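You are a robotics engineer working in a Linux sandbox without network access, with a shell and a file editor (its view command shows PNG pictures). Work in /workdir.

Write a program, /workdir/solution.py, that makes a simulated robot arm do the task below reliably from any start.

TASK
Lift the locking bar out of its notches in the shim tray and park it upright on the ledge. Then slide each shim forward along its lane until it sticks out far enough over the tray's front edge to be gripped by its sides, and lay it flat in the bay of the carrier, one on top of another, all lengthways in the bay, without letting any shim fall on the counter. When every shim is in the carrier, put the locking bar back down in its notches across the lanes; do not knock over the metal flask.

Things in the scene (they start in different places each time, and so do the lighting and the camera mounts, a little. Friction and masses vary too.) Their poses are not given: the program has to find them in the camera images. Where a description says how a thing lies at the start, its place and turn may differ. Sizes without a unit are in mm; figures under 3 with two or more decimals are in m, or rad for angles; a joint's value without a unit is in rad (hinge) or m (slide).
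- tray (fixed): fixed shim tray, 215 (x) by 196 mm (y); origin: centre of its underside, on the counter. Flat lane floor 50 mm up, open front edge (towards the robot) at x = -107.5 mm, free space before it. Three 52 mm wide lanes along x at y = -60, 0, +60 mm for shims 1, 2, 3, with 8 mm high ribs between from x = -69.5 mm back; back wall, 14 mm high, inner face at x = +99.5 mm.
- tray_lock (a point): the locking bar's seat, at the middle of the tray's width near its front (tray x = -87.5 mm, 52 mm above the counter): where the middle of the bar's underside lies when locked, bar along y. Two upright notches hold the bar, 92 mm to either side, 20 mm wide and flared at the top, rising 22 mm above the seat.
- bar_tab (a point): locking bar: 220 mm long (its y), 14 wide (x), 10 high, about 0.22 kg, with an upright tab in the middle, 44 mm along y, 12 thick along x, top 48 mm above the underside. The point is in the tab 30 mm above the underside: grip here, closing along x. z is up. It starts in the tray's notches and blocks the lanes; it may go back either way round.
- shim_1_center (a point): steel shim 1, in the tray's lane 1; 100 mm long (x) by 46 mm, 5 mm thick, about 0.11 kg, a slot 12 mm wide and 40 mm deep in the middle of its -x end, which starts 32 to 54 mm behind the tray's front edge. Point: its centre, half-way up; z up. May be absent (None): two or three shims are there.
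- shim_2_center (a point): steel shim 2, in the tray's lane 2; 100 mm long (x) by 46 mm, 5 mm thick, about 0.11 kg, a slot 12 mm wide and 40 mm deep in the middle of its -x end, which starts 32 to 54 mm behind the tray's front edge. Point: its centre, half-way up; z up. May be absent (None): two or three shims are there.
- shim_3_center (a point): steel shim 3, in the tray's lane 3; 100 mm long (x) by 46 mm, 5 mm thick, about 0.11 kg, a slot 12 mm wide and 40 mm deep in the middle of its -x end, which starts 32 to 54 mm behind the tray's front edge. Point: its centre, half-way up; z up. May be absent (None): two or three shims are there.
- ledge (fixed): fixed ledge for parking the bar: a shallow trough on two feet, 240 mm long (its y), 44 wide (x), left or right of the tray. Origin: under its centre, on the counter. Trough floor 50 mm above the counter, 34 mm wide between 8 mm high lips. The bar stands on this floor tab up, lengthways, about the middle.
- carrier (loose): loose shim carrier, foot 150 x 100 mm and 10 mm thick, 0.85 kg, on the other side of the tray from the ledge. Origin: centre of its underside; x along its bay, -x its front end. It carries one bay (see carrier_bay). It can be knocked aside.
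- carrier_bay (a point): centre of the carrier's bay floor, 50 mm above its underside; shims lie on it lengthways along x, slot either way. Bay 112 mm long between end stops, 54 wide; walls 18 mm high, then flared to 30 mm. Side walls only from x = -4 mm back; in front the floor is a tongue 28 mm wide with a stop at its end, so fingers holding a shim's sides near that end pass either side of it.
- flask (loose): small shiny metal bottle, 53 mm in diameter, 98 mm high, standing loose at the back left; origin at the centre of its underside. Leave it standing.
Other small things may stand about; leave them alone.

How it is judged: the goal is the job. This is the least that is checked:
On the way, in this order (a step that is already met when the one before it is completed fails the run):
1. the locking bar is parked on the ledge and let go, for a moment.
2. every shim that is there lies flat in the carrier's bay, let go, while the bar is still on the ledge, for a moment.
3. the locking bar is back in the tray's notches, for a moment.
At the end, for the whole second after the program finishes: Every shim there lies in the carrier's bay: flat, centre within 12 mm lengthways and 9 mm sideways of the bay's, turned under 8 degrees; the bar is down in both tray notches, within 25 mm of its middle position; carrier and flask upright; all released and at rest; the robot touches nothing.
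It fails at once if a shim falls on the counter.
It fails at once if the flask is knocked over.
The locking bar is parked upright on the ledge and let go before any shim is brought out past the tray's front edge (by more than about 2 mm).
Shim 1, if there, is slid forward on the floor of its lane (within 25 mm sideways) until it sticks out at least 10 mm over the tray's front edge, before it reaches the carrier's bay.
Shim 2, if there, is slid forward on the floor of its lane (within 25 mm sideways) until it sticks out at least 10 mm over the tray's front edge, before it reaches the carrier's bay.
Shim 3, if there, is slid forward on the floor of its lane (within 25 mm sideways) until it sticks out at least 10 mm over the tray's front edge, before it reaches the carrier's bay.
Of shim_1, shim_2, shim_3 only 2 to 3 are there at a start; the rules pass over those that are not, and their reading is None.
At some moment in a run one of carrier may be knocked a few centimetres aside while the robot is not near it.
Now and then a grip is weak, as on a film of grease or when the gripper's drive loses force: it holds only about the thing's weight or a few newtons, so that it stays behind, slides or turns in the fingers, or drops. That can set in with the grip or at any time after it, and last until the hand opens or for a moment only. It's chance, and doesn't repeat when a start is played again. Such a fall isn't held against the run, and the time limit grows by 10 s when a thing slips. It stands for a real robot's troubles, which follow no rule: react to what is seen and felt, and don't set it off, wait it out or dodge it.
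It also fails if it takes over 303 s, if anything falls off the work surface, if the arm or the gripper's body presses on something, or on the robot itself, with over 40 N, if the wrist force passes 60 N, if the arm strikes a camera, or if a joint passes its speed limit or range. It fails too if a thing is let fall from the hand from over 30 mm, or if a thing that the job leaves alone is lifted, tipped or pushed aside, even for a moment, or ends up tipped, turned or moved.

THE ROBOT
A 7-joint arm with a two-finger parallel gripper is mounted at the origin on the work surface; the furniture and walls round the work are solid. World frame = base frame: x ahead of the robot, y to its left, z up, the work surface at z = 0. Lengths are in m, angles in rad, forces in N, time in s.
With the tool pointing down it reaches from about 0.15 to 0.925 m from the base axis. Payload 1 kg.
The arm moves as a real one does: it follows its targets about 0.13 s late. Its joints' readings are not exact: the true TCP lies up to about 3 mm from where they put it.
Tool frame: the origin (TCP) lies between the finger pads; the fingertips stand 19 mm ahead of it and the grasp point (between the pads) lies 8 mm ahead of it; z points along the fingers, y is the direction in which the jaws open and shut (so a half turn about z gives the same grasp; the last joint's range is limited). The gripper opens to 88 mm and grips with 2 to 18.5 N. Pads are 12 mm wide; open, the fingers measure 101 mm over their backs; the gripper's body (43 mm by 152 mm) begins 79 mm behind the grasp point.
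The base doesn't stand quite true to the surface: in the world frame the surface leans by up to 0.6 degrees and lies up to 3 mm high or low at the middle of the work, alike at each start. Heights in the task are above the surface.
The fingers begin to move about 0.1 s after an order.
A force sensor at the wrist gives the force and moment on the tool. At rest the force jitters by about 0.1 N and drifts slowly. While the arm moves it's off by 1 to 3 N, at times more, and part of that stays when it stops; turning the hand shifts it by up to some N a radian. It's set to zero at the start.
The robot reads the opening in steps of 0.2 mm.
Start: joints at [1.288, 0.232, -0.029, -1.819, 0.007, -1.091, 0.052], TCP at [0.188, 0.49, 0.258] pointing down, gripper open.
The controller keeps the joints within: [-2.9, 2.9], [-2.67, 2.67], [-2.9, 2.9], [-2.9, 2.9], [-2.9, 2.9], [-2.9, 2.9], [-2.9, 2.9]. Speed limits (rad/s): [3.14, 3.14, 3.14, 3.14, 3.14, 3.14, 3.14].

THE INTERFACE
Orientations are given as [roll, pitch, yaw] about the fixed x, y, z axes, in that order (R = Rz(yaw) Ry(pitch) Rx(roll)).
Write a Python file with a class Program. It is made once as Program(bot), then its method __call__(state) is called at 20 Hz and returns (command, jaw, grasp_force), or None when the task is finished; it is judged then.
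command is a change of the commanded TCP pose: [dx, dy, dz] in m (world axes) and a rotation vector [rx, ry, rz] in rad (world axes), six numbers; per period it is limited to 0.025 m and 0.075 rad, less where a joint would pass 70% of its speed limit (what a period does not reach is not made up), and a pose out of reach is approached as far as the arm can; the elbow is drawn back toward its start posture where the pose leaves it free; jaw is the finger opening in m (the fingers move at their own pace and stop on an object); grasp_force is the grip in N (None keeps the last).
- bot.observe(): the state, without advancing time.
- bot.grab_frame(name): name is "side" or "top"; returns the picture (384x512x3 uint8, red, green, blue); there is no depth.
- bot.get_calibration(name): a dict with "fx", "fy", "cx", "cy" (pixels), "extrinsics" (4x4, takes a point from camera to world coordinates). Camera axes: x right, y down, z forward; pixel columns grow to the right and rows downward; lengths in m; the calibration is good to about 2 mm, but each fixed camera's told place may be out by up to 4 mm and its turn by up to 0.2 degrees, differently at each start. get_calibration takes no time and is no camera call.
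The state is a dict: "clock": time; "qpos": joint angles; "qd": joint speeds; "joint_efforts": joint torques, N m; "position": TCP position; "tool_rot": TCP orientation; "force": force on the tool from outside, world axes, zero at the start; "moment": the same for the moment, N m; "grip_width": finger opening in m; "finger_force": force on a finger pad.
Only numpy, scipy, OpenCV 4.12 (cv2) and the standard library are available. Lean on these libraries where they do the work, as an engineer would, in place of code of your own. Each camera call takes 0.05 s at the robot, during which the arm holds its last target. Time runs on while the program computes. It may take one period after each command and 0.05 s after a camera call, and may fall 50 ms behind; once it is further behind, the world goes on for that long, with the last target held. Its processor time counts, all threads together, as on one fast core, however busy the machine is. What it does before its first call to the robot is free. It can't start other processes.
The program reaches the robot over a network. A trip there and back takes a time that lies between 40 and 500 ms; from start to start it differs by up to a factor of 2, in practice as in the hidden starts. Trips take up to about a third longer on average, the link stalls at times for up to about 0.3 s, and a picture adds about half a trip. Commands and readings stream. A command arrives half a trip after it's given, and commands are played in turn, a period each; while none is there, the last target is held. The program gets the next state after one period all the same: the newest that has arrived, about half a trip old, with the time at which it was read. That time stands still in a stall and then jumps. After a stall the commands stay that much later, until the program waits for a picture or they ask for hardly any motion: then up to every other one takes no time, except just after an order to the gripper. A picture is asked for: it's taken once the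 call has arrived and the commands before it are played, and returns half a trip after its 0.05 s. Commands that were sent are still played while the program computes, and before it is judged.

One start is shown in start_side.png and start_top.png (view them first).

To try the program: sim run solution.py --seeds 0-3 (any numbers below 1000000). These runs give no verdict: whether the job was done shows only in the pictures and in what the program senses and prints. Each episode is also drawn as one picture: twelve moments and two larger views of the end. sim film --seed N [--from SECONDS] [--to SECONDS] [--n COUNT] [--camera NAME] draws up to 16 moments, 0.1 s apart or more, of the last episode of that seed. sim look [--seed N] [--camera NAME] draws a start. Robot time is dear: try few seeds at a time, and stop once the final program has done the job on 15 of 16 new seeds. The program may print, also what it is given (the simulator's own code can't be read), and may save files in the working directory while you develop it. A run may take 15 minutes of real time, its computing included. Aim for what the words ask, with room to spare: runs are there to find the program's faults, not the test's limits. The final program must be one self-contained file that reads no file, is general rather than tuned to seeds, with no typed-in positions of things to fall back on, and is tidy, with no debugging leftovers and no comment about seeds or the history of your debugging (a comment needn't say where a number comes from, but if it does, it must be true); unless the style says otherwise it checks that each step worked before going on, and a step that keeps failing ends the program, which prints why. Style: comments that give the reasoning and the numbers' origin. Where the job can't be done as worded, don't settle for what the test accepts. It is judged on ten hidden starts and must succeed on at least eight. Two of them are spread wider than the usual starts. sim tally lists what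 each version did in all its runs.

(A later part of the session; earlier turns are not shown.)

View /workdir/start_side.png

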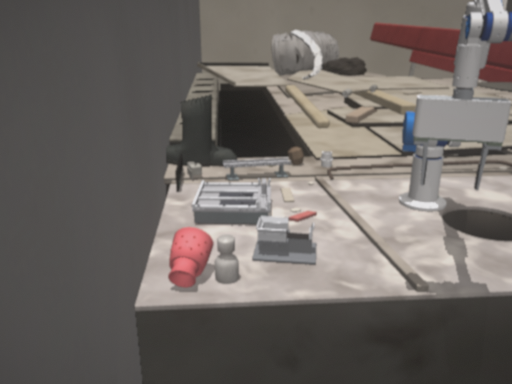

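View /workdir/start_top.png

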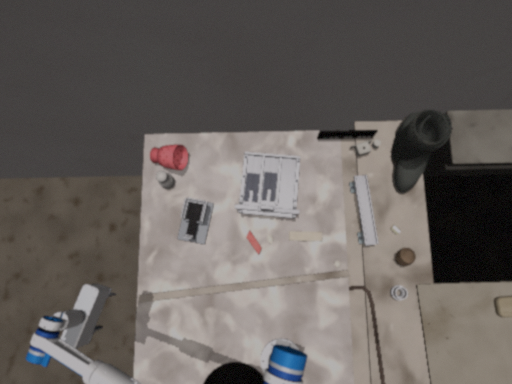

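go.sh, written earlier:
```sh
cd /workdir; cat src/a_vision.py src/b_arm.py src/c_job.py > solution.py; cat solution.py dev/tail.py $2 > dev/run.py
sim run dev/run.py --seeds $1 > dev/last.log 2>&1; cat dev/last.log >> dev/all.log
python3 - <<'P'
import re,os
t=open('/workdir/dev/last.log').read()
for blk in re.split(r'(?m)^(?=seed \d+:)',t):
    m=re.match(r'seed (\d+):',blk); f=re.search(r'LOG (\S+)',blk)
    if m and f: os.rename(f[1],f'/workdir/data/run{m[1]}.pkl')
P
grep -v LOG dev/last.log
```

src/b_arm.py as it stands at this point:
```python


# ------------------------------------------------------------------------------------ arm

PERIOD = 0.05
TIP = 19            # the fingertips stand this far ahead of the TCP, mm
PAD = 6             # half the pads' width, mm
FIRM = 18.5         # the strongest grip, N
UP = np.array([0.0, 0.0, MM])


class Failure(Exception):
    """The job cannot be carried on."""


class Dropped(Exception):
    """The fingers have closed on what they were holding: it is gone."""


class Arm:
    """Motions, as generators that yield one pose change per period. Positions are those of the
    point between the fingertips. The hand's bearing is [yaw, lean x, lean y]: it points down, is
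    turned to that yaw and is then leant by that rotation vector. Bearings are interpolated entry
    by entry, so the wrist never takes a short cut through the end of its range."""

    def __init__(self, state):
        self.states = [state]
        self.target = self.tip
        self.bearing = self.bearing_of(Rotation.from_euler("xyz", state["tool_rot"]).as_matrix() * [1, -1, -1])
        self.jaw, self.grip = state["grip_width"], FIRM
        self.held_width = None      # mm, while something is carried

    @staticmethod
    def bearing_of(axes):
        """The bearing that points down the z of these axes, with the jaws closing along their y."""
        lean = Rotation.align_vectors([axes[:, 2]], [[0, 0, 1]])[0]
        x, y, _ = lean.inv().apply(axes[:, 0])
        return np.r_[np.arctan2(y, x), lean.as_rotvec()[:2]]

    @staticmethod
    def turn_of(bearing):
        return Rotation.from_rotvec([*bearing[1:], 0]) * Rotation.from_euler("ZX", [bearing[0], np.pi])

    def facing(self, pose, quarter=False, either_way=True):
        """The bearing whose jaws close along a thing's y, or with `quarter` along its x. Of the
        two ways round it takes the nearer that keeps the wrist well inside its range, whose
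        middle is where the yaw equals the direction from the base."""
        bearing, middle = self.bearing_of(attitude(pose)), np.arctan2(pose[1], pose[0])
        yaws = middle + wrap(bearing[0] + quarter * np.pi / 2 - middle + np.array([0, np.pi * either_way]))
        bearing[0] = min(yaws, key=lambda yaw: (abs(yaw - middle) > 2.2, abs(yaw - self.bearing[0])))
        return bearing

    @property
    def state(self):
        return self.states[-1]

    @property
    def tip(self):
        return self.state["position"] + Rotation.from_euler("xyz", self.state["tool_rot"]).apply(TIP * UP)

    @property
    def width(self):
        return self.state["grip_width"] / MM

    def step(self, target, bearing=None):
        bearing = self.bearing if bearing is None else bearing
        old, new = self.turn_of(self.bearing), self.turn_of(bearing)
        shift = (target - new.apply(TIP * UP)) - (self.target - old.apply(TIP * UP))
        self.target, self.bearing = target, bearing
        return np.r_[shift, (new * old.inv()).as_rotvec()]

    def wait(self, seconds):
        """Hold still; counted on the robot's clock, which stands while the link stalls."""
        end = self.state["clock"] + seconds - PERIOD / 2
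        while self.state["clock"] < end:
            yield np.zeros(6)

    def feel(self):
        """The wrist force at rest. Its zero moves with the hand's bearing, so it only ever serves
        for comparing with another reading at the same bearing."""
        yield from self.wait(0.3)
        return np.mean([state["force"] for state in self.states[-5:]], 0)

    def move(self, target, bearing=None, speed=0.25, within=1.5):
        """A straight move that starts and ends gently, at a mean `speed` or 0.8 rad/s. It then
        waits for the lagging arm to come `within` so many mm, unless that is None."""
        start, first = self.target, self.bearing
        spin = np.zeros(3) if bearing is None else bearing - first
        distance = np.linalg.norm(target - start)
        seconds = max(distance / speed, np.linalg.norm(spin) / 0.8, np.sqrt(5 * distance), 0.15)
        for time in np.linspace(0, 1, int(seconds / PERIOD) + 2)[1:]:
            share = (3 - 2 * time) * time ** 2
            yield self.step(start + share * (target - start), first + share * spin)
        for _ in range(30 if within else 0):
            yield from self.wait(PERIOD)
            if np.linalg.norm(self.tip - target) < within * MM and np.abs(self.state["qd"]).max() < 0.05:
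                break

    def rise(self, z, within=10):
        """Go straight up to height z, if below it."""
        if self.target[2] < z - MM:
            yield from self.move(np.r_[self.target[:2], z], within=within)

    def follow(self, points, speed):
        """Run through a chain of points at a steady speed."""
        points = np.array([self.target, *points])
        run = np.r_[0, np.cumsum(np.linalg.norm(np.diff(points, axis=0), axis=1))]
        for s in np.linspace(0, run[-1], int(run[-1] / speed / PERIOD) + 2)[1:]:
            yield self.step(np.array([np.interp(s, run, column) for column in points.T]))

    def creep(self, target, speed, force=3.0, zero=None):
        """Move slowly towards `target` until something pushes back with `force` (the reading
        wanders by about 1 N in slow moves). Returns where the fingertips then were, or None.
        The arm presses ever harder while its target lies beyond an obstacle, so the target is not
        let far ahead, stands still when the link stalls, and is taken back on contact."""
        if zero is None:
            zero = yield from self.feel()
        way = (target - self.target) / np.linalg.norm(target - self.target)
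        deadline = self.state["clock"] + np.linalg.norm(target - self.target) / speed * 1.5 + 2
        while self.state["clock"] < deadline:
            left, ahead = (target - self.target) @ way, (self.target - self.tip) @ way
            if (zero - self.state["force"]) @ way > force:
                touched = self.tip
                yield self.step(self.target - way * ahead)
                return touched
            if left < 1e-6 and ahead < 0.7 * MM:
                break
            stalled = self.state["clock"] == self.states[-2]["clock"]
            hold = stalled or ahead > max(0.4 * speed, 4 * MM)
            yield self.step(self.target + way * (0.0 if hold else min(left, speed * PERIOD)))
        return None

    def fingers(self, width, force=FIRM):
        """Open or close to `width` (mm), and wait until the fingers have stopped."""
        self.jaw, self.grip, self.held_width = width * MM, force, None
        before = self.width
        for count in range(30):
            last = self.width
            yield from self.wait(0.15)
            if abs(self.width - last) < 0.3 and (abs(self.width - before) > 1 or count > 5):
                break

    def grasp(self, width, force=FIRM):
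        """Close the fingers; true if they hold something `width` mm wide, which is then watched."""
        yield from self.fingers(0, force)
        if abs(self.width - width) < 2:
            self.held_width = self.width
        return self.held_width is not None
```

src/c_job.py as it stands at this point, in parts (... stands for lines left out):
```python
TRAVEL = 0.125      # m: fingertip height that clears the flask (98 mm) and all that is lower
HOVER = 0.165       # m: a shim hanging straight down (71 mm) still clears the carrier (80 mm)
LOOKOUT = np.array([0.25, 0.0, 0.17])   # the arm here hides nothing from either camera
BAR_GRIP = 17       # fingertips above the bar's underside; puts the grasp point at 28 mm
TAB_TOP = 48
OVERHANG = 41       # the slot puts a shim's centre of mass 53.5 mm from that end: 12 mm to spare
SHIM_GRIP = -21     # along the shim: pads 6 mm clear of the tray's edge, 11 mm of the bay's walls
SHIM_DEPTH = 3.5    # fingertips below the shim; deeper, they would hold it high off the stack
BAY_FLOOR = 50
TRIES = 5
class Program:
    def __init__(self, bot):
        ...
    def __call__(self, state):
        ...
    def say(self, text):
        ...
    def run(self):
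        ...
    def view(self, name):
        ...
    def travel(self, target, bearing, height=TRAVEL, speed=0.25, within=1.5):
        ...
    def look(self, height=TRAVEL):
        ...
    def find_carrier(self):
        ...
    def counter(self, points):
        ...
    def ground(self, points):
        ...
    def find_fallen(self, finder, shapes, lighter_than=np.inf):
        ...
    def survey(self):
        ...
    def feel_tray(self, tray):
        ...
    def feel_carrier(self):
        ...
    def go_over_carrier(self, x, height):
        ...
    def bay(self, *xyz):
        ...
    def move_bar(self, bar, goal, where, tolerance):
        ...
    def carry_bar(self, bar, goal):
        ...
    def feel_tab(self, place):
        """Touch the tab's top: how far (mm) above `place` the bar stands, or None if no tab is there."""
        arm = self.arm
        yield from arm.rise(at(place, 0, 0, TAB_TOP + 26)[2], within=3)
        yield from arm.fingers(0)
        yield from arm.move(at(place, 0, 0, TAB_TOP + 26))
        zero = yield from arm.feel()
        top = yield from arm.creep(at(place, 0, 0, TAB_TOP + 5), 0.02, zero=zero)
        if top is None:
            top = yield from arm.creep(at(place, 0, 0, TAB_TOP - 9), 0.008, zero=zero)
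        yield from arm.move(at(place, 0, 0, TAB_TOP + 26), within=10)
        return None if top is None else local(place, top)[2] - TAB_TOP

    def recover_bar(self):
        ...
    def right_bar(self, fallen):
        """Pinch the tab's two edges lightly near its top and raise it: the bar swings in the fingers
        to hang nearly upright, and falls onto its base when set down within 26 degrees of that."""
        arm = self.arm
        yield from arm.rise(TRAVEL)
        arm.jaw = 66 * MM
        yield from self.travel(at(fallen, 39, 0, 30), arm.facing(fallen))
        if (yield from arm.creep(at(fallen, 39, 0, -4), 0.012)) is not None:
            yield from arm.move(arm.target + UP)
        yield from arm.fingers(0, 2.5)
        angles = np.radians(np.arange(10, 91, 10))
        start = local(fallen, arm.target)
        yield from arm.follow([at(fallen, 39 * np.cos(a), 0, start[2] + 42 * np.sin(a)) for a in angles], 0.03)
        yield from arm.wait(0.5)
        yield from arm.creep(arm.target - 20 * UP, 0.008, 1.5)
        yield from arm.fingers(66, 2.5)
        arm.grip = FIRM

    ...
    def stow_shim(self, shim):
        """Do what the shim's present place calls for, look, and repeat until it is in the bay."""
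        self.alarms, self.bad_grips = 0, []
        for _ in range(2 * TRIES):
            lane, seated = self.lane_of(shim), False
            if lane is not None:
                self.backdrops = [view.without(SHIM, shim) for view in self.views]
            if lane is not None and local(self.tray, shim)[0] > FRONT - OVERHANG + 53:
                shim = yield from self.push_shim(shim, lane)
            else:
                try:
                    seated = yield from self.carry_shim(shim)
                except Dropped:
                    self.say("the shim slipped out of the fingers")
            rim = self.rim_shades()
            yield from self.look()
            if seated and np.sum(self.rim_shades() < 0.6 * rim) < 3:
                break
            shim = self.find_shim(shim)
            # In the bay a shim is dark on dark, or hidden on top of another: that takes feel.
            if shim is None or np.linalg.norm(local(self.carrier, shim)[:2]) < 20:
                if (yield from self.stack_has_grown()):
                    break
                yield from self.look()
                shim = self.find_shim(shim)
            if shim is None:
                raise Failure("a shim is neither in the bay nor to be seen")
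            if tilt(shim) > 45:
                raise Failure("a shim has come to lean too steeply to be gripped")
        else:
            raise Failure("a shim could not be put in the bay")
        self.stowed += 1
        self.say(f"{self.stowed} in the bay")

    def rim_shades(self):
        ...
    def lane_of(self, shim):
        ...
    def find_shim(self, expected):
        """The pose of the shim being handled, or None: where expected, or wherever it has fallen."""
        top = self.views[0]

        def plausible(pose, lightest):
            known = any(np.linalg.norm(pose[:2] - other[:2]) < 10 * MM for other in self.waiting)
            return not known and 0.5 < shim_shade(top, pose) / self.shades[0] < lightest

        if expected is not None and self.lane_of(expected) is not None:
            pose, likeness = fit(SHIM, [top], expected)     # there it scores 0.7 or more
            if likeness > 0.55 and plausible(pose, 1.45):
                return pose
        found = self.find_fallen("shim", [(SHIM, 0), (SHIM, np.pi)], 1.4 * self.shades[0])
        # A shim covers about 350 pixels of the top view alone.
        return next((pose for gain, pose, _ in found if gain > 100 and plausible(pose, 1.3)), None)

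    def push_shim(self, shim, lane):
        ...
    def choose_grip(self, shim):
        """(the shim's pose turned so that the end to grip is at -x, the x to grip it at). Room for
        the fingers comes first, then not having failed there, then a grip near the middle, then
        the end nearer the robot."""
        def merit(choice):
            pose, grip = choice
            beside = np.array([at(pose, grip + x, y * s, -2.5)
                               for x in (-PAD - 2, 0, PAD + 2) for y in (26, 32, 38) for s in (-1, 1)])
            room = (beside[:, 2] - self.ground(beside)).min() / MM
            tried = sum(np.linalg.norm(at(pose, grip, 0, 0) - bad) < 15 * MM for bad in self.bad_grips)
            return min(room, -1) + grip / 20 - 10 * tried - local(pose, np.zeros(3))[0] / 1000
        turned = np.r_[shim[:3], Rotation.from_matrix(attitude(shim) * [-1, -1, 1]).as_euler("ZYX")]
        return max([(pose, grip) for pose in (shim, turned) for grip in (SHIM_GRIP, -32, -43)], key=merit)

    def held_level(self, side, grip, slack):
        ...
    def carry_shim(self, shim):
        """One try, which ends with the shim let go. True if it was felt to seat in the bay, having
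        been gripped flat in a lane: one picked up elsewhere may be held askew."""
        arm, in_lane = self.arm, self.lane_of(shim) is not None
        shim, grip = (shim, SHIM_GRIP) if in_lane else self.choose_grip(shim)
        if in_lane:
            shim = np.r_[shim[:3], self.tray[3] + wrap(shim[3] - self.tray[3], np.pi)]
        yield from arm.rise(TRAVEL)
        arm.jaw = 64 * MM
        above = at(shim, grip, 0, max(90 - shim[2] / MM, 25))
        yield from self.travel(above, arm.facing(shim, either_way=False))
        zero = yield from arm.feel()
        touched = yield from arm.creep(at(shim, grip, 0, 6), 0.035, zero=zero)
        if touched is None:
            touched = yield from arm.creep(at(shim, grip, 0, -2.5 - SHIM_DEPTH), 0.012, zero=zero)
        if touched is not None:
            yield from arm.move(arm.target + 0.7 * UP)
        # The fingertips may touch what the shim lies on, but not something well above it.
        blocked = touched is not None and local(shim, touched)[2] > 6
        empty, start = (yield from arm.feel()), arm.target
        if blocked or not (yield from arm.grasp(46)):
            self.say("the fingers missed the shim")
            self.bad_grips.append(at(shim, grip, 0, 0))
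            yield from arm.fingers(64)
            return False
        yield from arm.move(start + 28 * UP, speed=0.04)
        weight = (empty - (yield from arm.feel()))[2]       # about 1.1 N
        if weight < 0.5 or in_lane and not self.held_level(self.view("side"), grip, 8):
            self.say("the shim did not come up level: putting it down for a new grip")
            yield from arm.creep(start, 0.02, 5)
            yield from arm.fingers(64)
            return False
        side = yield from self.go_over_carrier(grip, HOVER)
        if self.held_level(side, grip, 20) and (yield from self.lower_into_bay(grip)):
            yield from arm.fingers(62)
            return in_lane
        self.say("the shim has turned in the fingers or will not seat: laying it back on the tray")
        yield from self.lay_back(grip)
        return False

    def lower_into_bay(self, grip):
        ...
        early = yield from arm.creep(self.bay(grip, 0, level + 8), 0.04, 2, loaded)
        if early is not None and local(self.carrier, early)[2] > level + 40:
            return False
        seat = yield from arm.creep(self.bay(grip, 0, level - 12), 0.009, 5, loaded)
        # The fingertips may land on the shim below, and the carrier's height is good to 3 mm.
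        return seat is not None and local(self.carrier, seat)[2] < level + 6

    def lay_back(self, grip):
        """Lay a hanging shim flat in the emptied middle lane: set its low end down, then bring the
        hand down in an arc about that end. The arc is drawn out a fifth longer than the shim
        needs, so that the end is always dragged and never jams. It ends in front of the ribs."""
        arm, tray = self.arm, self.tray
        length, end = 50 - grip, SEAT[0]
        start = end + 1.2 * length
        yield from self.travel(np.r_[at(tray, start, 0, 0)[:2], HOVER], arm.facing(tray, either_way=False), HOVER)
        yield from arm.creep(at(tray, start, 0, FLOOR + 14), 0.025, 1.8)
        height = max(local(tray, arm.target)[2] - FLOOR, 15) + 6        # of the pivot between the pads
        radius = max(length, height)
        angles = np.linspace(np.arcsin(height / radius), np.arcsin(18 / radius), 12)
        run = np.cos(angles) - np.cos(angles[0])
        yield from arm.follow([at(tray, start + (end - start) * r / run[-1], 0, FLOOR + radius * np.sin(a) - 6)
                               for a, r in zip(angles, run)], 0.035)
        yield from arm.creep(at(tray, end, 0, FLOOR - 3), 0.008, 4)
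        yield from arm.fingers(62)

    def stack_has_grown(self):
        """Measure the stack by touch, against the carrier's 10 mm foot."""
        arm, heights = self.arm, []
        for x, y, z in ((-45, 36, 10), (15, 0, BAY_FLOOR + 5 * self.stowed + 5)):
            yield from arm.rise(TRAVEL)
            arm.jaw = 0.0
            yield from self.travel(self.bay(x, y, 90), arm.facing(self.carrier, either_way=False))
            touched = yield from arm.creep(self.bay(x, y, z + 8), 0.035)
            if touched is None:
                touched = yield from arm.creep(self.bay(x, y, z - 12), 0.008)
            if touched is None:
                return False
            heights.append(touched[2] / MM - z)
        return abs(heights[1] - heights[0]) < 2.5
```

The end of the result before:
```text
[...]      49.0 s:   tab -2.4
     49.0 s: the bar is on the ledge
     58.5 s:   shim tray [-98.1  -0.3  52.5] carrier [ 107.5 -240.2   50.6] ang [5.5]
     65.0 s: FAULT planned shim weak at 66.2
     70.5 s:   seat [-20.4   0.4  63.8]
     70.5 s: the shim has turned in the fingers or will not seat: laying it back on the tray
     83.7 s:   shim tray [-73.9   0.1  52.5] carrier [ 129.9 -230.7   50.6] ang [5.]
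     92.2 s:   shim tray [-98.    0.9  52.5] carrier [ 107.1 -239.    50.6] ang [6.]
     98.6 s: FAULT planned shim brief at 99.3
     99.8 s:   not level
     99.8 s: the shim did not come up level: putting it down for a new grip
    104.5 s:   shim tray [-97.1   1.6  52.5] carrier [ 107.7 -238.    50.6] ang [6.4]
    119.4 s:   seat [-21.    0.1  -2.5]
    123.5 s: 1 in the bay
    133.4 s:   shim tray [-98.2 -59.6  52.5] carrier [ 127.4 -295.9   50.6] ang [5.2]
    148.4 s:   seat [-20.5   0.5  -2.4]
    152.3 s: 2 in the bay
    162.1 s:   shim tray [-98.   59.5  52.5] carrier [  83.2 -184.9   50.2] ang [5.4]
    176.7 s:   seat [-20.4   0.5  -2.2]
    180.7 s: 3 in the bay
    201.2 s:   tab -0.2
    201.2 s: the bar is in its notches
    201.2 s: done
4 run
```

```bash
cd /workdir; python3 - <<'E'
import pickle,numpy as np
np.set_printoptions(suppress=True,precision=1,linewidth=200)
for s,a,b in((111,116.5,127),(117,70,77),(110,104,112)):
    d=pickle.load(open(f'data/run{s}.pkl','rb')); L=d['log']; T=d['vars']['tray']
    print(s,'peak at',sorted([(round(abs(l[3]['force'][2]),1),l[3]['clock']) for l in L])[-3:])
    for l in [l for l in L if a<l[3]['clock']<b][::4]:
        st=l[3]; print('%.1f'%st['clock'],(l[1]-T[:3])*1e3,(st['position']-T[:3])*1e3-[0,0,19],st['force'])
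E
sim film --seed 110 --from 105 --to 113 --n 12 --camera side
```

```text
111 peak at [(np.float64(36.6), 125.4667), (np.float64(38.0), 125.5667), (np.float64(38.4), 125.5167)]
116.5 [-219.6  392.7  146.7] [-219.2  393.4  156.5] [-0.5 -1.8 -0.8]
116.7 [-219.6  392.7  138.7] [-219.4  393.2  148.3] [-0.7 -1.9 -0.8]
116.9 [-219.6  392.7  130.7] [-219.4  393.1  140.3] [-0.7 -1.8 -0.4]
117.1 [-219.6  392.7  122.7] [-219.4  393.1  132.3] [-0.6 -1.8 -0.7]
117.3 [-219.6  392.7  114.7] [-219.4  393.1  124.3] [-0.3 -2.1 -0.5]
117.5 [-219.6  392.7  125.5] [-216.9  394.6  119.5] [ 0.5 -2.1 12.4]
117.7 [-219.6  392.7  151.7] [-220.3  392.2  122.3] [-0.5 -1.8 -1.8]
117.9 [-219.6  392.7  168.7] [-219.9  392.6  146.6] [-0.2 -1.6 -0.8]
118.1 [-219.6  392.7  168.7] [-219.1  393.5  167.7] [-0.7 -2.1 -0.6]
118.3 [-212.2  379.3  168.7] [-219.6  392.7  169. ] [-0.6 -2.1 -1.1]
118.5 [-192.2  343.2  168.7] [-213.8  384.1  169.5] [-0.6 -1.3 -0.5]
118.7 [-163.3  291.   168.7] [-195.2  349.8  169.2] [-0.8 -1.5 -0.7]
118.9 [-129.   229.   168.7] [-167.1  299.3  169.3] [-1.6 -2.6 -1.2]
119.1 [-92.9 163.9 168.7] [-134.3  238.2  169.8] [-1.1 -2.6 -1.1]
119.3 [-58.6 102.  168.7] [-98.8 173.3 169.9] [-0.6 -3.5 -1.5]
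119.5 [-29.7  49.7 168.7] [-64.4 110.6 170. ] [-2.  -2.5  0.2]
119.7 [ -9.7  13.7 168.7] [-34.8  56.5 169.9] [-2.1 -2.9 -1.2]
119.9 [ -2.3   0.2 168.7] [-13.5  17.2 169.8] [-2.  -2.4 -1.4]
120.1 [ -2.3   0.2 168.7] [ -3.7  -0.4 169.6] [-2. -3. -1.]
120.3 [ -2.3   0.2 168.7] [ -2.4   0.8 168.7] [-2.  -3.  -0.9]
120.5 [ -2.3   0.2 168.7] [ -1.5   1.1 168.9] [-1.9 -3.  -1.1]
120.7 [ -2.3   0.2 168.7] [ -1.9   0.7 169.1] [-2.1 -3.  -1. ]
120.9 [ -2.3   0.2 168.7] [ -2.    0.6 169.1] [-2.  -3.1 -1.1]
121.1 [ -2.3   0.2 168.7] [ -2.1   0.6 169.1] [-2.  -3.2 -1. ]
121.3 [ -2.3   0.2 168.7] [ -2.1   0.6 169.1] [-2.  -3.1 -1.1]
121.5 [ -2.3   0.2 163.7] [ -2.    0.6 169. ] [-1.9 -3.  -1. ]
121.7 [ -2.3   0.2 158.7] [ -2.    0.6 166.2] [-1.9 -3.2 -0.5]
121.9 [ -2.3   0.2 153.7] [ -2.1   0.6 160.4] [-2.2 -2.9 -0.6]
122.1 [ -2.3   0.2 148.7] [ -2.1   0.6 155. ] [-1.8 -2.9 -1. ]
122.3 [ -2.3   0.2 143.7] [ -2.1   0.6 149.9] [-1.9 -3.1 -0.9]
122.5 [ -2.3   0.2 138.7] [ -2.1   0.6 144.8] [-2.  -3.1 -1. ]
122.7 [ -2.3   0.2 133.7] [ -2.1   0.6 139.8] [-2.  -3.  -1.1]
122.9 [ -2.3   0.2 128.7] [ -2.1   0.6 134.8] [-2.3 -3.2 -1. ]
123.1 [ -2.3   0.2 123.7] [ -2.1   0.6 129.8] [-2.  -2.7 -0.6]
123.3 [ -2.3   0.2 118.7] [ -2.1   0.6 124.8] [-1.6 -2.7 -0.4]
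123.5 [ -2.3   0.2 113.7] [ -2.1   0.6 119.8] [-1.8 -2.7 -1.1]
123.7 [ -5.7   0.5 117.5] [ -0.3   0.4 117.3] [-1.5 -3.1  9.3]
123.9 [-12.6   1.1 117.2] [ -3.1   0.6 117.8] [-0.7 -3.2  2.7]
124.1 [-19.4   1.8 116.1] [-10.7   0.6 117.8] [-0.9 -3.1  3.8]
124.3 [-26.1   2.4 114.8] [-17.    0.9 117.7] [-0.5 -3.5  6.1]
124.5 [-32.8   3.  113. ] [-22.3   1.4 117.7] [ 0.2 -3.5  9.5]
124.7 [-39.2   3.6 110.7] [-27.    1.9 117.7] [ 0.9 -3.5 13.3]
124.9 [-45.6   4.1 107.9] [-30.9   2.3 117.8] [ 1.3 -3.7 18. ]
125.1 [-51.7   4.7 104.8] [-34.    2.8 117.9] [ 2.4 -4.  23.6]
125.3 [-57.5   5.2 101. ] [-36.2   3.1 118. ] [ 3.7 -4.7 30.4]
125.5 [-63.    5.7  96.9] [-37.5   3.3 118.1] [ 4.7 -5.7 38.4]
125.7 [-68.2   6.2  92.4] [-45.    3.8 113. ] [ 1.4 -5.3 35.7]
125.9 [-72.9   6.6  87.4] [-53.5   4.5 106.4] [-1.5 -4.9 35.1]
126.1 [-77.1   7.   81.9] [-60.6   5.1 100.5] [-3.2 -4.4 34.2]
126.3 [-80.9   7.3  76.2] [-70.3   6.   92.5] [-7.6 -3.3 27. ]
126.5 [-84.1   7.6  70.1] [-80.7   6.6  79.1] [-3.4 -2.9  4.2]
126.7 [-86.5   7.8  63.6] [-84.    7.3  71.7] [-2.9 -3.4  2.7]
126.9 [-87.1   7.9  62. ] [-86.4   8.   64.8] [-1.8 -3.1  2.3]
117 peak at [(np.float64(39.3), 75.275), (np.float64(39.5), 75.225), (np.float64(41.1), 75.175)]
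70.0 [-46.5  51.5 168.8] [-103.2  119.9  169.4] [-8.7 -0.6 -0.9]
70.2 [-14.7  14.3 168.8] [-58.   67.  169.2] [-8.  -1.  -0.4]
70.4 [ -2.3  -0.1 168.8] [-22.6  23.  169.1] [-7.2 -1.5 -0.7]
70.6 [ -2.3  -0.1 168.8] [ -4.5   1.7 168.9] [-6.9 -1.7 -0.7]
70.8 [ -2.3  -0.1 168.8] [ -2.6   0.8 168.9] [-7.1 -1.2 -0.9]
71.0 [ -2.3  -0.1 167.5] [ -2.4   0.8 168.8] [-7.2 -1.4 -1. ]
71.2 [ -2.3  -0.1 162.5] [ -2.1   0.5 168.6] [-7.4 -1.3 -1.1]
71.4 [ -2.3  -0.1 157.5] [ -1.2   0.3 165.7] [-7.6 -1.4 -0.9]
71.6 [ -2.3  -0.1 152.5] [ -1.9   0.2 159.7] [-6.9 -1.5 -0.7]
71.8 [ -2.3  -0.1 147.5] [ -2.    0.3 154.4] [-7.2 -1.3 -1. ]
72.0 [ -2.3  -0.1 142.5] [ -2.1   0.3 149.3] [-7.2 -1.6 -1. ]
72.2 [ -2.3  -0.1 137.5] [ -2.1   0.3 144.3] [-7.2 -1.4 -1.2]
72.4 [ -2.3  -0.1 132.5] [ -2.1   0.3 139.3] [-6.8 -1.2 -0.6]
72.6 [ -2.3  -0.1 127.5] [ -2.1   0.3 134.3] [-7.5 -1.7 -0.8]
72.8 [ -2.3  -0.1 122.5] [ -2.1   0.3 129.3] [-7.2 -1.5 -1. ]
73.0 [ -2.3  -0.1 117.5] [ -2.1   0.3 124.3] [-7.3 -1.2 -0.9]
73.2 [ -2.3  -0.1 120.2] [ -1.3   0.2 120.2] [-6.4 -1.4  5.9]
73.4 [ -9.2  -0.4 119.8] [  0.1   0.3 119.8] [-7.  -1.   6.8]
73.6 [-16.1  -0.7 119.1] [ -5.8   0.1 120.4] [-6.1 -1.5  4. ]
73.8 [-22.9  -1.  118. ] [-12.9   0.1 120.3] [-6.  -1.4  5.4]
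74.0 [-29.5  -1.3 116.3] [-18.5   0.1 120.3] [-5.1 -1.8  7.8]
74.2 [-36.1  -1.6 114.2] [-23.5  -0.5 120.4] [-4.5 -1.1 11.3]
74.4 [-42.5  -1.9 111.6] [-27.9  -1.1 120.4] [-4.2 -1.1 15.1]
74.6 [-48.7  -2.2 108.5] [-31.3  -1.5 120.5] [-3.  -1.  20.2]
74.8 [-54.6  -2.4 105. ] [-33.7  -1.7 120.7] [-1.7 -0.7 26.3]
75.0 [-60.3  -2.7 101.1] [-35.6  -2.  120.8] [-0.7 -0.8 33. ]
75.2 [-65.5  -2.9  96.6] [-38.6  -2.3 119.8] [-2.4 -0.1 39.5]
75.4 [-70.4  -3.1  91.7] [-47.5  -2.8 113.4] [-5.5 -0.4 37.8]
75.6 [-74.9  -3.3  86.5] [-55.3  -3.1 107. ] [-7.7 -0.  37. ]
75.8 [-78.9  -3.5  80.8] [-64.8  -3.6  99.8] [-11.7  -0.2  33.6]
76.0 [-82.2  -3.7  74.8] [-77.   -3.9  86. ] [-8.3 -2.   5. ]
76.2 [-85.1  -3.8  68.5] [-81.9  -3.6  77.3] [-8.2 -1.7  3.7]
76.4 [-87.4  -3.9  62. ] [-84.6  -3.4  70.5] [-8.1 -1.8  2.5]
76.6 [-87.4  -3.9  62. ] [-86.8  -3.4  64. ] [-8.  -1.5  2.4]
76.8 [-87.4  -3.9  61.2] [-87.4  -3.4  62.3] [-7.7 -1.4  2.1]
110 peak at [(np.float64(8.9), 112.9), (np.float64(8.9), 159.925), (np.float64(9.6), 159.975)]
104.0 [-91.4  94.6 168.6] [-136.3  143.8  169.7] [-8.  -0.4  0.1]
104.2 [-49.5  50.  168.6] [-99.4 104.9 169.8] [-6.8 -1.2 -0.9]
104.5 [-16.   14.5 168.6] [-57.3  60.2 169.7] [-6.  -1.  -0.4]
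104.7 [ -2.3  -0.  168.6] [-21.8  20.  169.6] [-6.7 -1.2 -0.3]
104.8 [ -2.3  -0.  168.6] [ -4.    0.9 169.2] [-6.2 -1.3 -1.6]
105.0 [ -2.3  -0.  168.6] [ -2.6   0.8 169. ] [-6.5 -1.2 -1.2]
105.2 [ -2.3  -0.  166.1] [ -2.4   0.8 168.8] [-6.3 -1.2 -1.2]
105.5 [ -2.3  -0.  161.1] [ -1.4   0.6 168.4] [-6.4 -0.9 -1. ]
105.7 [ -2.3  -0.  156.1] [ -1.6   0.4 163. ] [-6.6 -1.4 -1.2]
105.8 [ -2.3  -0.  151.1] [ -2.    0.3 157.6] [-6.6 -1.2 -0.8]
106.0 [ -2.3  -0.  146.1] [ -2.    0.3 152.5] [-6.1 -1.4 -0.9]
106.2 [ -2.3  -0.  141.1] [ -2.1   0.3 147.4] [-6.5 -1.2 -1.1]
106.5 [ -2.3  -0.  136.1] [ -2.1   0.3 142.4] [-6.6 -1.2 -1. ]
106.7 [ -2.3  -0.  131.1] [ -2.1   0.3 137.4] [-6.4 -1.2 -1. ]
106.8 [ -2.3  -0.  126.1] [ -2.1   0.3 132.4] [-6.6 -1.  -1.1]
107.0 [ -2.3  -0.  121.1] [ -2.1   0.3 127.4] [-6.4 -1.5 -1.2]
107.2 [ -2.3  -0.  116.1] [ -2.1   0.3 122.4] [-6.3 -1.6 -0.8]
107.5 [ -2.3  -0.  111.1] [ -2.1   0.3 117.4] [-6.1 -1.3 -1. ]
107.7 [ -2.3  -0.  106.1] [ -2.1   0.3 112.4] [-6.1 -1.4 -0.2]
107.8 [ -7.4  -0.1 110.8] [ -1.8   0.3 108.7] [-5.9 -1.1 -0.5]
108.0 [-14.2  -0.1 109.3] [ -6.6   0.1 109.5] [-5.9 -1.4 -1. ]
108.2 [-20.9  -0.2 107.6] [-12.9  -0.  109.4] [-6.1 -1.3 -0.4]
108.5 [-27.5  -0.2 105.6] [-18.8   0.6 108.7] [-5.8 -1.3  0.2]
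108.7 [-34.1  -0.3 103.4] [-26.1   0.3 106.4] [-6.1 -1.2 -0.4]
108.8 [-40.5  -0.4 100.8] [-32.7   0.2 104.1] [-6.3 -1.3  0.1]
109.0 [-46.8  -0.4  98. ] [-39.2   0.1 101.6] [-6.2 -1.1 -0.5]
109.2 [-53.   -0.5  94.9] [-45.5  -0.   98.9] [-6.4 -1.3 -0.2]
109.5 [-59.   -0.5  91.4] [-51.7  -0.1  95.9] [-6.1 -1.3  0.1]
109.7 [-64.7  -0.6  87.6] [-58.1  -0.2  92.1] [-6.5 -0.7 -1. ]
109.8 [-70.2  -0.6  83.3] [-63.6  -0.2  88.6] [-6.2 -1.3 -1.2]
110.0 [-75.3  -0.7  78.7] [-69.   -0.2  84.5] [-6.2 -1.2 -1.3]
110.2 [-80.   -0.7  73.6] [-74.2  -0.3  80. ] [-6.7 -1.  -1.3]
110.5 [-84.1  -0.7  68. ] [-78.8  -0.3  75.6] [-6.4 -1.  -1. ]
110.7 [-87.5  -0.8  62. ] [-82.9  -0.3  70.3] [-6.5 -0.9 -1.2]
110.8 [-87.5  -0.8  62. ] [-86.9  -0.5  63.8] [-6.9 -1.3 -0.4]
111.0 [-87.5  -0.8  61.2] [-87.5  -0.5  62.4] [-6.9 -1.4 -0.5]
111.2 [-87.5  -0.8  59.6] [-87.2  -0.4  62. ] [-6.9 -1.5 -0.4]
111.5 [-87.5  -0.8  58. ] [-87.2  -0.4  60.3] [-7.1 -1.3 -0.1]
111.7 [-87.5  -0.8  56.4] [-87.3  -0.4  58.7] [-7.1 -1.4 -0.1]
111.8 [-87.5  -0.8  54.8] [-87.3  -0.4  57.1] [-7.2 -1.1 -0.3]
picture: /workdir/pics/part_2_110.png
```

```bash
cd /workdir; python3 - <<'E'
def rep(a,b,n=None):
    global s
    assert a in s,a
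    s=s.replace(a,b)
s=open('src/b_arm.py').read()
rep('''        self.target = self.tip
        self.bearing = self.bearing_of(Rotation.from_euler("xyz", state["tool_rot"]).as_matrix() * [1, -1, -1])
''','''        self.target, self.bearing = self.tip, self.true_bearing
''')
rep('''    @property
    def width''','''    @property
    def true_bearing(self):
        return self.bearing_of(Rotation.from_euler("xyz", self.state["tool_rot"]).as_matrix() * [1, -1, -1])

    @property
    def width''')
rep("key=lambda yaw: (abs(yaw - middle) > 2.2,","key=lambda yaw: (abs(yaw - middle) > WRIST_ROOM,")
rep('''UP = np''','''WRIST_ROOM = 2.2    # rad that the last joint is turned at most, of its 2.9
UP = np''')
a=s.index("    def move("); b=s.index("    def rise")
s=s[:a]+'''    def move(self, target, bearing=None, speed=0.25, within=1.5):
        """A straight move that starts and ends gently, at a mean `speed` or 0.8 rad/s. It then
        waits for the lagging arm to come `within` so many mm, unless that is None."""
        bearing = self.bearing if bearing is None else bearing
        for slowness in (1, 2):
            start, first = self.target, self.bearing
            distance, spin = np.linalg.norm(target - start), bearing - first
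            seconds = slowness * max(distance / speed, np.linalg.norm(spin) / 0.8, np.sqrt(5 * distance), 0.15)
            for time in np.linspace(0, 1, int(seconds / PERIOD) + 2)[1:]:
                share = (3 - 2 * time) * time ** 2
                yield self.step(start + share * (target - start), first + share * spin)
            if within is None:
                return
            for _ in range(30):
                yield from self.wait(PERIOD)
                off, askew = np.linalg.norm(self.tip - target) / MM, wrap(self.true_bearing - bearing)
                if off < within and np.abs(askew).max() < 0.02 and np.abs(self.state["qd"]).max() < 0.05:
                    return
            if off < 3 and np.abs(askew).max() < 0.02:
                return
            # The controller drops what a joint's speed does not allow: go on from where the arm is.
            self.target, self.bearing = self.tip, bearing + askew
        raise Failure("the arm does not get to where it is sent")

'''+s[b:]
a=s.index("    def follow("); b=s.index("    def creep")
s=s[:a]+'''    def follow(self, points, speed, zero):
        """Run through a chain of points at a steady speed, but ride up over it for as long as
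        something pushes up with 10 N more than the force reading `zero`."""
        points = np.array([self.target, *points])
        run = np.r_[0, np.cumsum(np.linalg.norm(np.diff(points, axis=0), axis=1))]
        for s in np.linspace(0, run[-1], int(run[-1] / speed / PERIOD) + 2)[1:]:
            x, y, z = (np.interp(s, run, column) for column in points.T)
            pressed = self.state["force"][2] - zero[2] > 10
            yield self.step(np.array([x, y, max(z, self.target[2] + (0.5 if pressed else -2) * MM)]))

'''+s[b:]
open('src/b_arm.py','w').write(s)
s=open('src/c_job.py').read()
a=s.index("    def lay_back"); b=s.index("    def stack_has_grown")
s=s[:a]+'''    def lay_back(self, grip):
        """Lay a hanging shim flat in the emptied middle lane: set its low end down, then bring the
        hand down in an arc about that end, to finish in front of the ribs. The shim may have
        swung past the vertical, where it would jam or turn over, so the hand first leans back by
        30 degrees; and the arc is a fifth longer than the shim needs, to keep its end dragging."""
        arm, tray = self.arm, self.tray
        length, end = 50 - grip, SEAT[0]
        start, upright = end + 1.2 * length, arm.facing(tray, either_way=False)
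        yield from self.travel(np.r_[at(tray, start, 0, 0)[:2], HOVER], upright, HOVER, within=4)
        yield from arm.move(arm.target, arm.facing(np.r_[tray, np.radians(-30)], either_way=False))
        zero = yield from arm.feel()
        yield from arm.creep(at(tray, start, 0, FLOOR + 16), 0.025, 1.8, zero)
        height = max(local(tray, arm.target)[2] - FLOOR, 16) + 6        # of the pivot between the pads
        radius = max(length, height)
        angles = np.linspace(np.arcsin(height / radius), np.arcsin(20 / radius), 12)
        run = np.cos(angles) - np.cos(angles[0])
        yield from arm.follow([at(tray, start + (end - start) * r / run[-1], 0, FLOOR + radius * np.sin(a) - 6)
                               for a, r in zip(angles, run)], 0.03, zero)
        yield from arm.move(arm.target, upright, within=3)
        yield from arm.creep(at(tray, end, 0, FLOOR - 3), 0.01)
        yield from arm.fingers(62)

'''+s[b:]
rep('''        if (yield from arm.creep(at(fallen, 39, 0, -4), 0.012)) is not None:''','''        zero = yield from arm.feel()
        if (yield from arm.creep(at(fallen, 39, 0, -4), 0.012, zero=zero)) is not None:''')
rep('''        yield from arm.follow([at(fallen, 39 * np.cos(a), 0, start[2] + 42 * np.sin(a)) for a in angles], 0.03)''','''        arc = [at(fallen, 39 * np.cos(a), 0, start[2] + 42 * np.sin(a)) for a in angles]
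        yield from arm.follow(arc, 0.03, zero)''')
rep('''        self.alarms, self.bad_grips = 0, []
''','''        self.alarms, self.bad_grips = 0, []
        self.backdrops = [view.without(SHIM, shim) for view in self.views]
''')
rep('''            if lane is not None:
                self.backdrops = [view.without(SHIM, shim) for view in self.views]
''','''            if lane is not None:    # what it now hides is known from when it lay elsewhere
                fresh = [view.without(SHIM, shim) for view in self.views]
                self.backdrops = [np.where(np.isnan(new), old, new) for new, old in zip(fresh, self.backdrops)]
''')
rep('''            pose, likeness = fit(SHIM, [top], expected)     # there it scores 0.7 or more
            if likeness > 0.55 and plausible(pose, 1.45):
''','''            fits = [fit(SHIM, [top], expected[:4] + [0, 0, 0, turn]) for turn in (0, np.pi)]
            pose, likeness = max(fits, key=lambda f: f[1])
            if likeness > 0.55 and plausible(pose, 1.45):       # in a lane it scores 0.7 or more
''')
rep('''        # A shim covers about 350 pixels of the top view alone.
        return next((pose for gain, pose, _ in found if gain > 100 and plausible(pose, 1.3)), None)
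''','''        # A shim covers about 350 pixels of the top view alone. Whether it leans or lies flat is
        # hard to see, so a pose in which the fingers have already missed it counts for less.
        found = [(gain * 0.8 ** sum((abs(local(pose, bad)) < [50, 10, 4]).all() for bad in self.bad_grips), pose)
                 for gain, pose, _ in found if gain > 100 and plausible(pose, 1.3)]
        return max(found, key=lambda f: f[0])[1] if found else None
''')
rep('''            return min(room, -1) + grip / 20 - 10 * tried - local(pose, np.zeros(3))[0] / 1000''','''            twist = abs(wrap(pose[3] - np.arctan2(pose[1], pose[0])))
            return twist < WRIST_ROOM, min(room, -1) + grip / 20 - 10 * tried - twist / 20''')
rep('''Room for
        the fingers comes first, then not having failed there, then a grip near the middle, then
        the end nearer the robot."""''','''The wrist
        must reach it; then come room for the fingers, not having missed there before, a grip
        near the middle, and little twist of the wrist."""''')
open('src/c_job.py','w').write(s)
E
cat dev/fault.py - > dev/f1.py <<'E'
    def stow_shim(s, shim):
        yield from _Q.stow_shim(s, shim); raise Failure('test over')
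MAXF=3; PROB=1; KINDS={'shim':['weak','brief']}; TIMES={'shim':(1.8,4)}
E
bash dev/go.sh 110,117,111,25 dev/f1.py | grep -v -e drawn -e printed
```

```text
seed 110: ran (197.87 s, 7.18 s of it while the program computed)
  peaks (forces smoothed over 0.04 s; joint_speed as a share of its limit): {'wrist_N': 15.18, 'joint_speed': 0.49}
     18.4 s: found the tray with 3 shims, the carrier and the ledge
     27.6 s:   bay error None [0.2 2.  0. ]
     49.3 s:   tab -2.1
     49.3 s: the bar is on the ledge
     58.3 s: the carrier has been moved
     58.3 s:   shim tray [-97.5  -1.   52.5] carrier [  58.  -159.2   52.2] ang [1.1]
     65.2 s: FAULT planned shim brief at 69.1
     70.5 s:   seat [-18.4   2.4  68.4]
     70.5 s: the shim has turned in the fingers or will not seat: laying it back on the tray
     85.6 s:   shim tray [-81.7  -2.   52.5] carrier [  74.1 -158.4   52.1] ang [4.1]
     92.5 s:   shim tray [-59.4  -0.9  52.5] carrier [  96.2 -154.7   52.1] ang [3.5]
    100.9 s:   shim tray [-97.2  -1.7  52.5] carrier [  58.4 -159.8   52.2] ang [1.3]
    107.3 s: FAULT planned shim brief at 109.2
    112.5 s:   seat [-19.3   2.4  67.9]
    112.5 s: the shim has turned in the fingers or will not seat: laying it back on the tray
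    127.7 s:   shim tray [-75.6  -1.6  52.5] carrier [  80.2 -157.5   52.1] ang [4.1]
    134.7 s:   shim tray [-60.8  -0.9  52.5] carrier [  94.7 -155.    52.2] ang [3.5]
    143.2 s:   shim tray [-97.1  -1.5  52.5] carrier [  58.7 -159.8   52.2] ang [1.7]
    149.6 s: FAULT planned shim weak at 151.7
    154.9 s:   seat [-19.    2.6  65.5]
    154.9 s: the shim has turned in the fingers or will not seat: laying it back on the tray
    170.0 s:   shim tray [-69.4  -1.4  52.5] carrier [  86.1 -156.4   52.1] ang [3.4]
    178.3 s:   shim tray [-97.4  -1.   52.5] carrier [  58.  -159.2   52.2] ang [1.3]
    192.8 s:   seat [-20.9   2.3  -2.4]
    195.9 s: 1 in the bay
    195.9 s: stopped: test over
seed 117: ran (188.56 s, 7.3 s of it while the program computed)
  peaks (forces smoothed over 0.04 s; joint_speed as a share of its limit): {'wrist_N': 20.7, 'joint_speed': 0.48}
     17.9 s: found the tray with 2 shims, the carrier and the ledge
     28.5 s:   bay error None [-0.1 -1.3 -0. ]
     49.5 s:   tab -1.8
     49.5 s: the bar is on the ledge
     58.8 s: the carrier has been moved
     58.8 s:   shim tray [-97.5  -0.   52.5] carrier [ 137.9 -248.5   49.6] ang [2.4]
     65.6 s: FAULT planned shim brief at 67.4
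     69.7 s:   not level
     69.7 s: the shim has turned in the fingers or will not seat: laying it back on the tray
     84.9 s:   shim tray [-73.7   0.4  52.5] carrier [ 160.3 -244.7   49.9] ang [0.8]
     92.2 s:   shim tray [-61.8  -0.4  52.5] carrier [ 172.6 -243.2   49.7] ang [1.5]
    100.7 s:   shim tray [-97.6   0.8  52.5] carrier [ 137.8 -247.7   49.5] ang [2.7]
    107.2 s: FAULT planned shim weak at 111.0
    111.3 s:   not level
    111.3 s: the shim has turned in the fingers or will not seat: laying it back on the tray
    126.3 s:   shim tray [-81.2   1.7  52.5] carrier [ 153.1 -244.4   49.9] ang [1.6]
    133.5 s:   shim tray [-58.4  -0.1  52.5] carrier [ 176.5 -242.    49.7] ang [1.2]
    142.2 s:   shim tray [-97.5   1.   52.5] carrier [ 137.6 -247.6   49.6] ang [2.6]
    148.6 s: FAULT planned shim brief at 152.4
    154.5 s:   seat [-17.8  -0.6  65.2]
    154.5 s: the shim has turned in the fingers or will not seat: laying it back on the tray
    170.5 s:   shim tray [-78.9   1.1  52.5] carrier [ 155.7 -244.5   49.8] ang [2.]
    177.8 s:   shim tray [-60.   -0.6  52.5] carrier [ 174.7 -243.1   49.7] ang [1.8]
    186.4 s:   shim tray [-97.5   0.7  52.5] carrier [ 137.6 -247.8   49.7] ang [2.6]
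    186.4 s: stopped: a shim could not be put in the bay
seed 111: ran (220.24 s, 8.92 s of it while the program computed)
  peaks (forces smoothed over 0.04 s; joint_speed as a share of its limit): {'wrist_N': 13.45, 'joint_speed': 0.51}
     21.0 s: found the tray with 2 shims, the carrier and the ledge
     29.9 s: the carrier has been moved
     39.4 s:   bay error None [-0.2  0.3  0. ]
     59.7 s:   tab -2.0
     59.7 s: the bar is on the ledge
     68.7 s:   shim tray [-98.6   0.7  52.5] carrier [-114.6 -390.6   50.8] ang [-5.6]
     74.9 s: FAULT planned shim weak at 78.8
     81.9 s:   seat [-19.4   0.6  67.6]
     81.9 s: the shim has turned in the fingers or will not seat: laying it back on the tray
     98.5 s:   shim tray [-72.5   0.7  52.5] carrier [ -93.8 -406.    50.8] ang [-6.]
    106.6 s:   shim tray [-98.3   1.6  52.5] carrier [-114.  -390.1   50.7] ang [-5.6]
    112.9 s: FAULT planned shim brief at 116.9
    120.0 s:   seat [-18.6   0.6  68.8]
    120.0 s: the shim has turned in the fingers or will not seat: laying it back on the tray
    136.5 s:   shim tray [-71.4   0.2  52.5] carrier [ -93.1 -407.    50.9] ang [-6.]
    143.4 s:   shim tray [-61.1  -0.   52.5] carrier [ -85.  -413.4   50.8] ang [-4.5]
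    151.8 s:   shim tray [-98.3   1.5  52.5] carrier [-114.2 -390.    50.9] ang [-5.7]
    158.0 s: FAULT planned shim brief at 161.4
    165.1 s:   seat [-18.9   0.6  70.6]
    165.1 s: the shim has turned in the fingers or will not seat: laying it back on the tray
    181.6 s:   shim tray [-71.5   0.4  52.5] carrier [ -93.3 -406.8   50.8] ang [-6.]
    188.6 s:   shim tray [-61.5   0.1  52.5] carrier [ -85.2 -413.1   50.7] ang [-4.6]
    196.9 s:   shim tray [-98.3   1.4  52.5] carrier [-114.3 -390.    51. ] ang [-5.7]
    213.2 s:   seat [-20.6   0.6  -2.2]
    217.9 s: 1 in the bay
    217.9 s: stopped: test over
seed 25: ran (148.66 s, 6.87 s of it while the program computed)
  peaks (forces smoothed over 0.04 s; joint_speed as a share of its limit): {'wrist_N': 12.71, 'joint_speed': 0.6}
     18.9 s: found the tray with 3 shims, the carrier and the ledge
     29.4 s:   bay error None [-0.6  3.8  0. ]
     49.6 s:   tab -1.8
     49.6 s: the bar is on the ledge
     58.3 s:   shim tray [-95.5  -0.8  52.5] carrier [  30.  -457.9   52.6] ang [-1.3]
     64.6 s: FAULT planned shim weak at 67.3
     70.2 s:   not level
     70.2 s: the shim has turned in the fingers or will not seat: laying it back on the tray
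     87.2 s:   shim tray [-70.6  -1.6  52.5] carrier [  54.1 -463.9   52.6] ang [-0.6]
     95.3 s:   shim tray [-95.2  -1.4  52.5] carrier [  30.  -458.6   52.6] ang [-0.8]
    102.6 s:   shim tray [-95.3  -1.4  52.5] carrier [  30.2 -458.5   52.6] ang [-0.8]
    110.0 s:   shim tray [-95.4  -1.3  52.5] carrier [  30.3 -458.5   52.6] ang [-0.8]
    117.3 s:   shim tray [-95.3  -1.3  52.5] carrier [  30.5 -458.3   52.7] ang [-0.8]
    124.6 s:   shim tray [-95.3  -1.3  52.5] carrier [  29.9 -458.6   52.5] ang [-0.8]
    131.9 s:   shim tray [-95.3  -1.4  52.5] carrier [  30.2 -458.5   52.6] ang [-0.8]
    139.3 s:   shim tray [-95.3  -1.3  52.5] carrier [  30.3 -458.4   52.6] ang [-0.9]
    146.6 s:   shim tray [-95.3  -1.3  52.5] carrier [  30.2 -458.5   52.6] ang [-0.8]
    146.6 s: stopped: a shim could not be put in the bay
4 run
```

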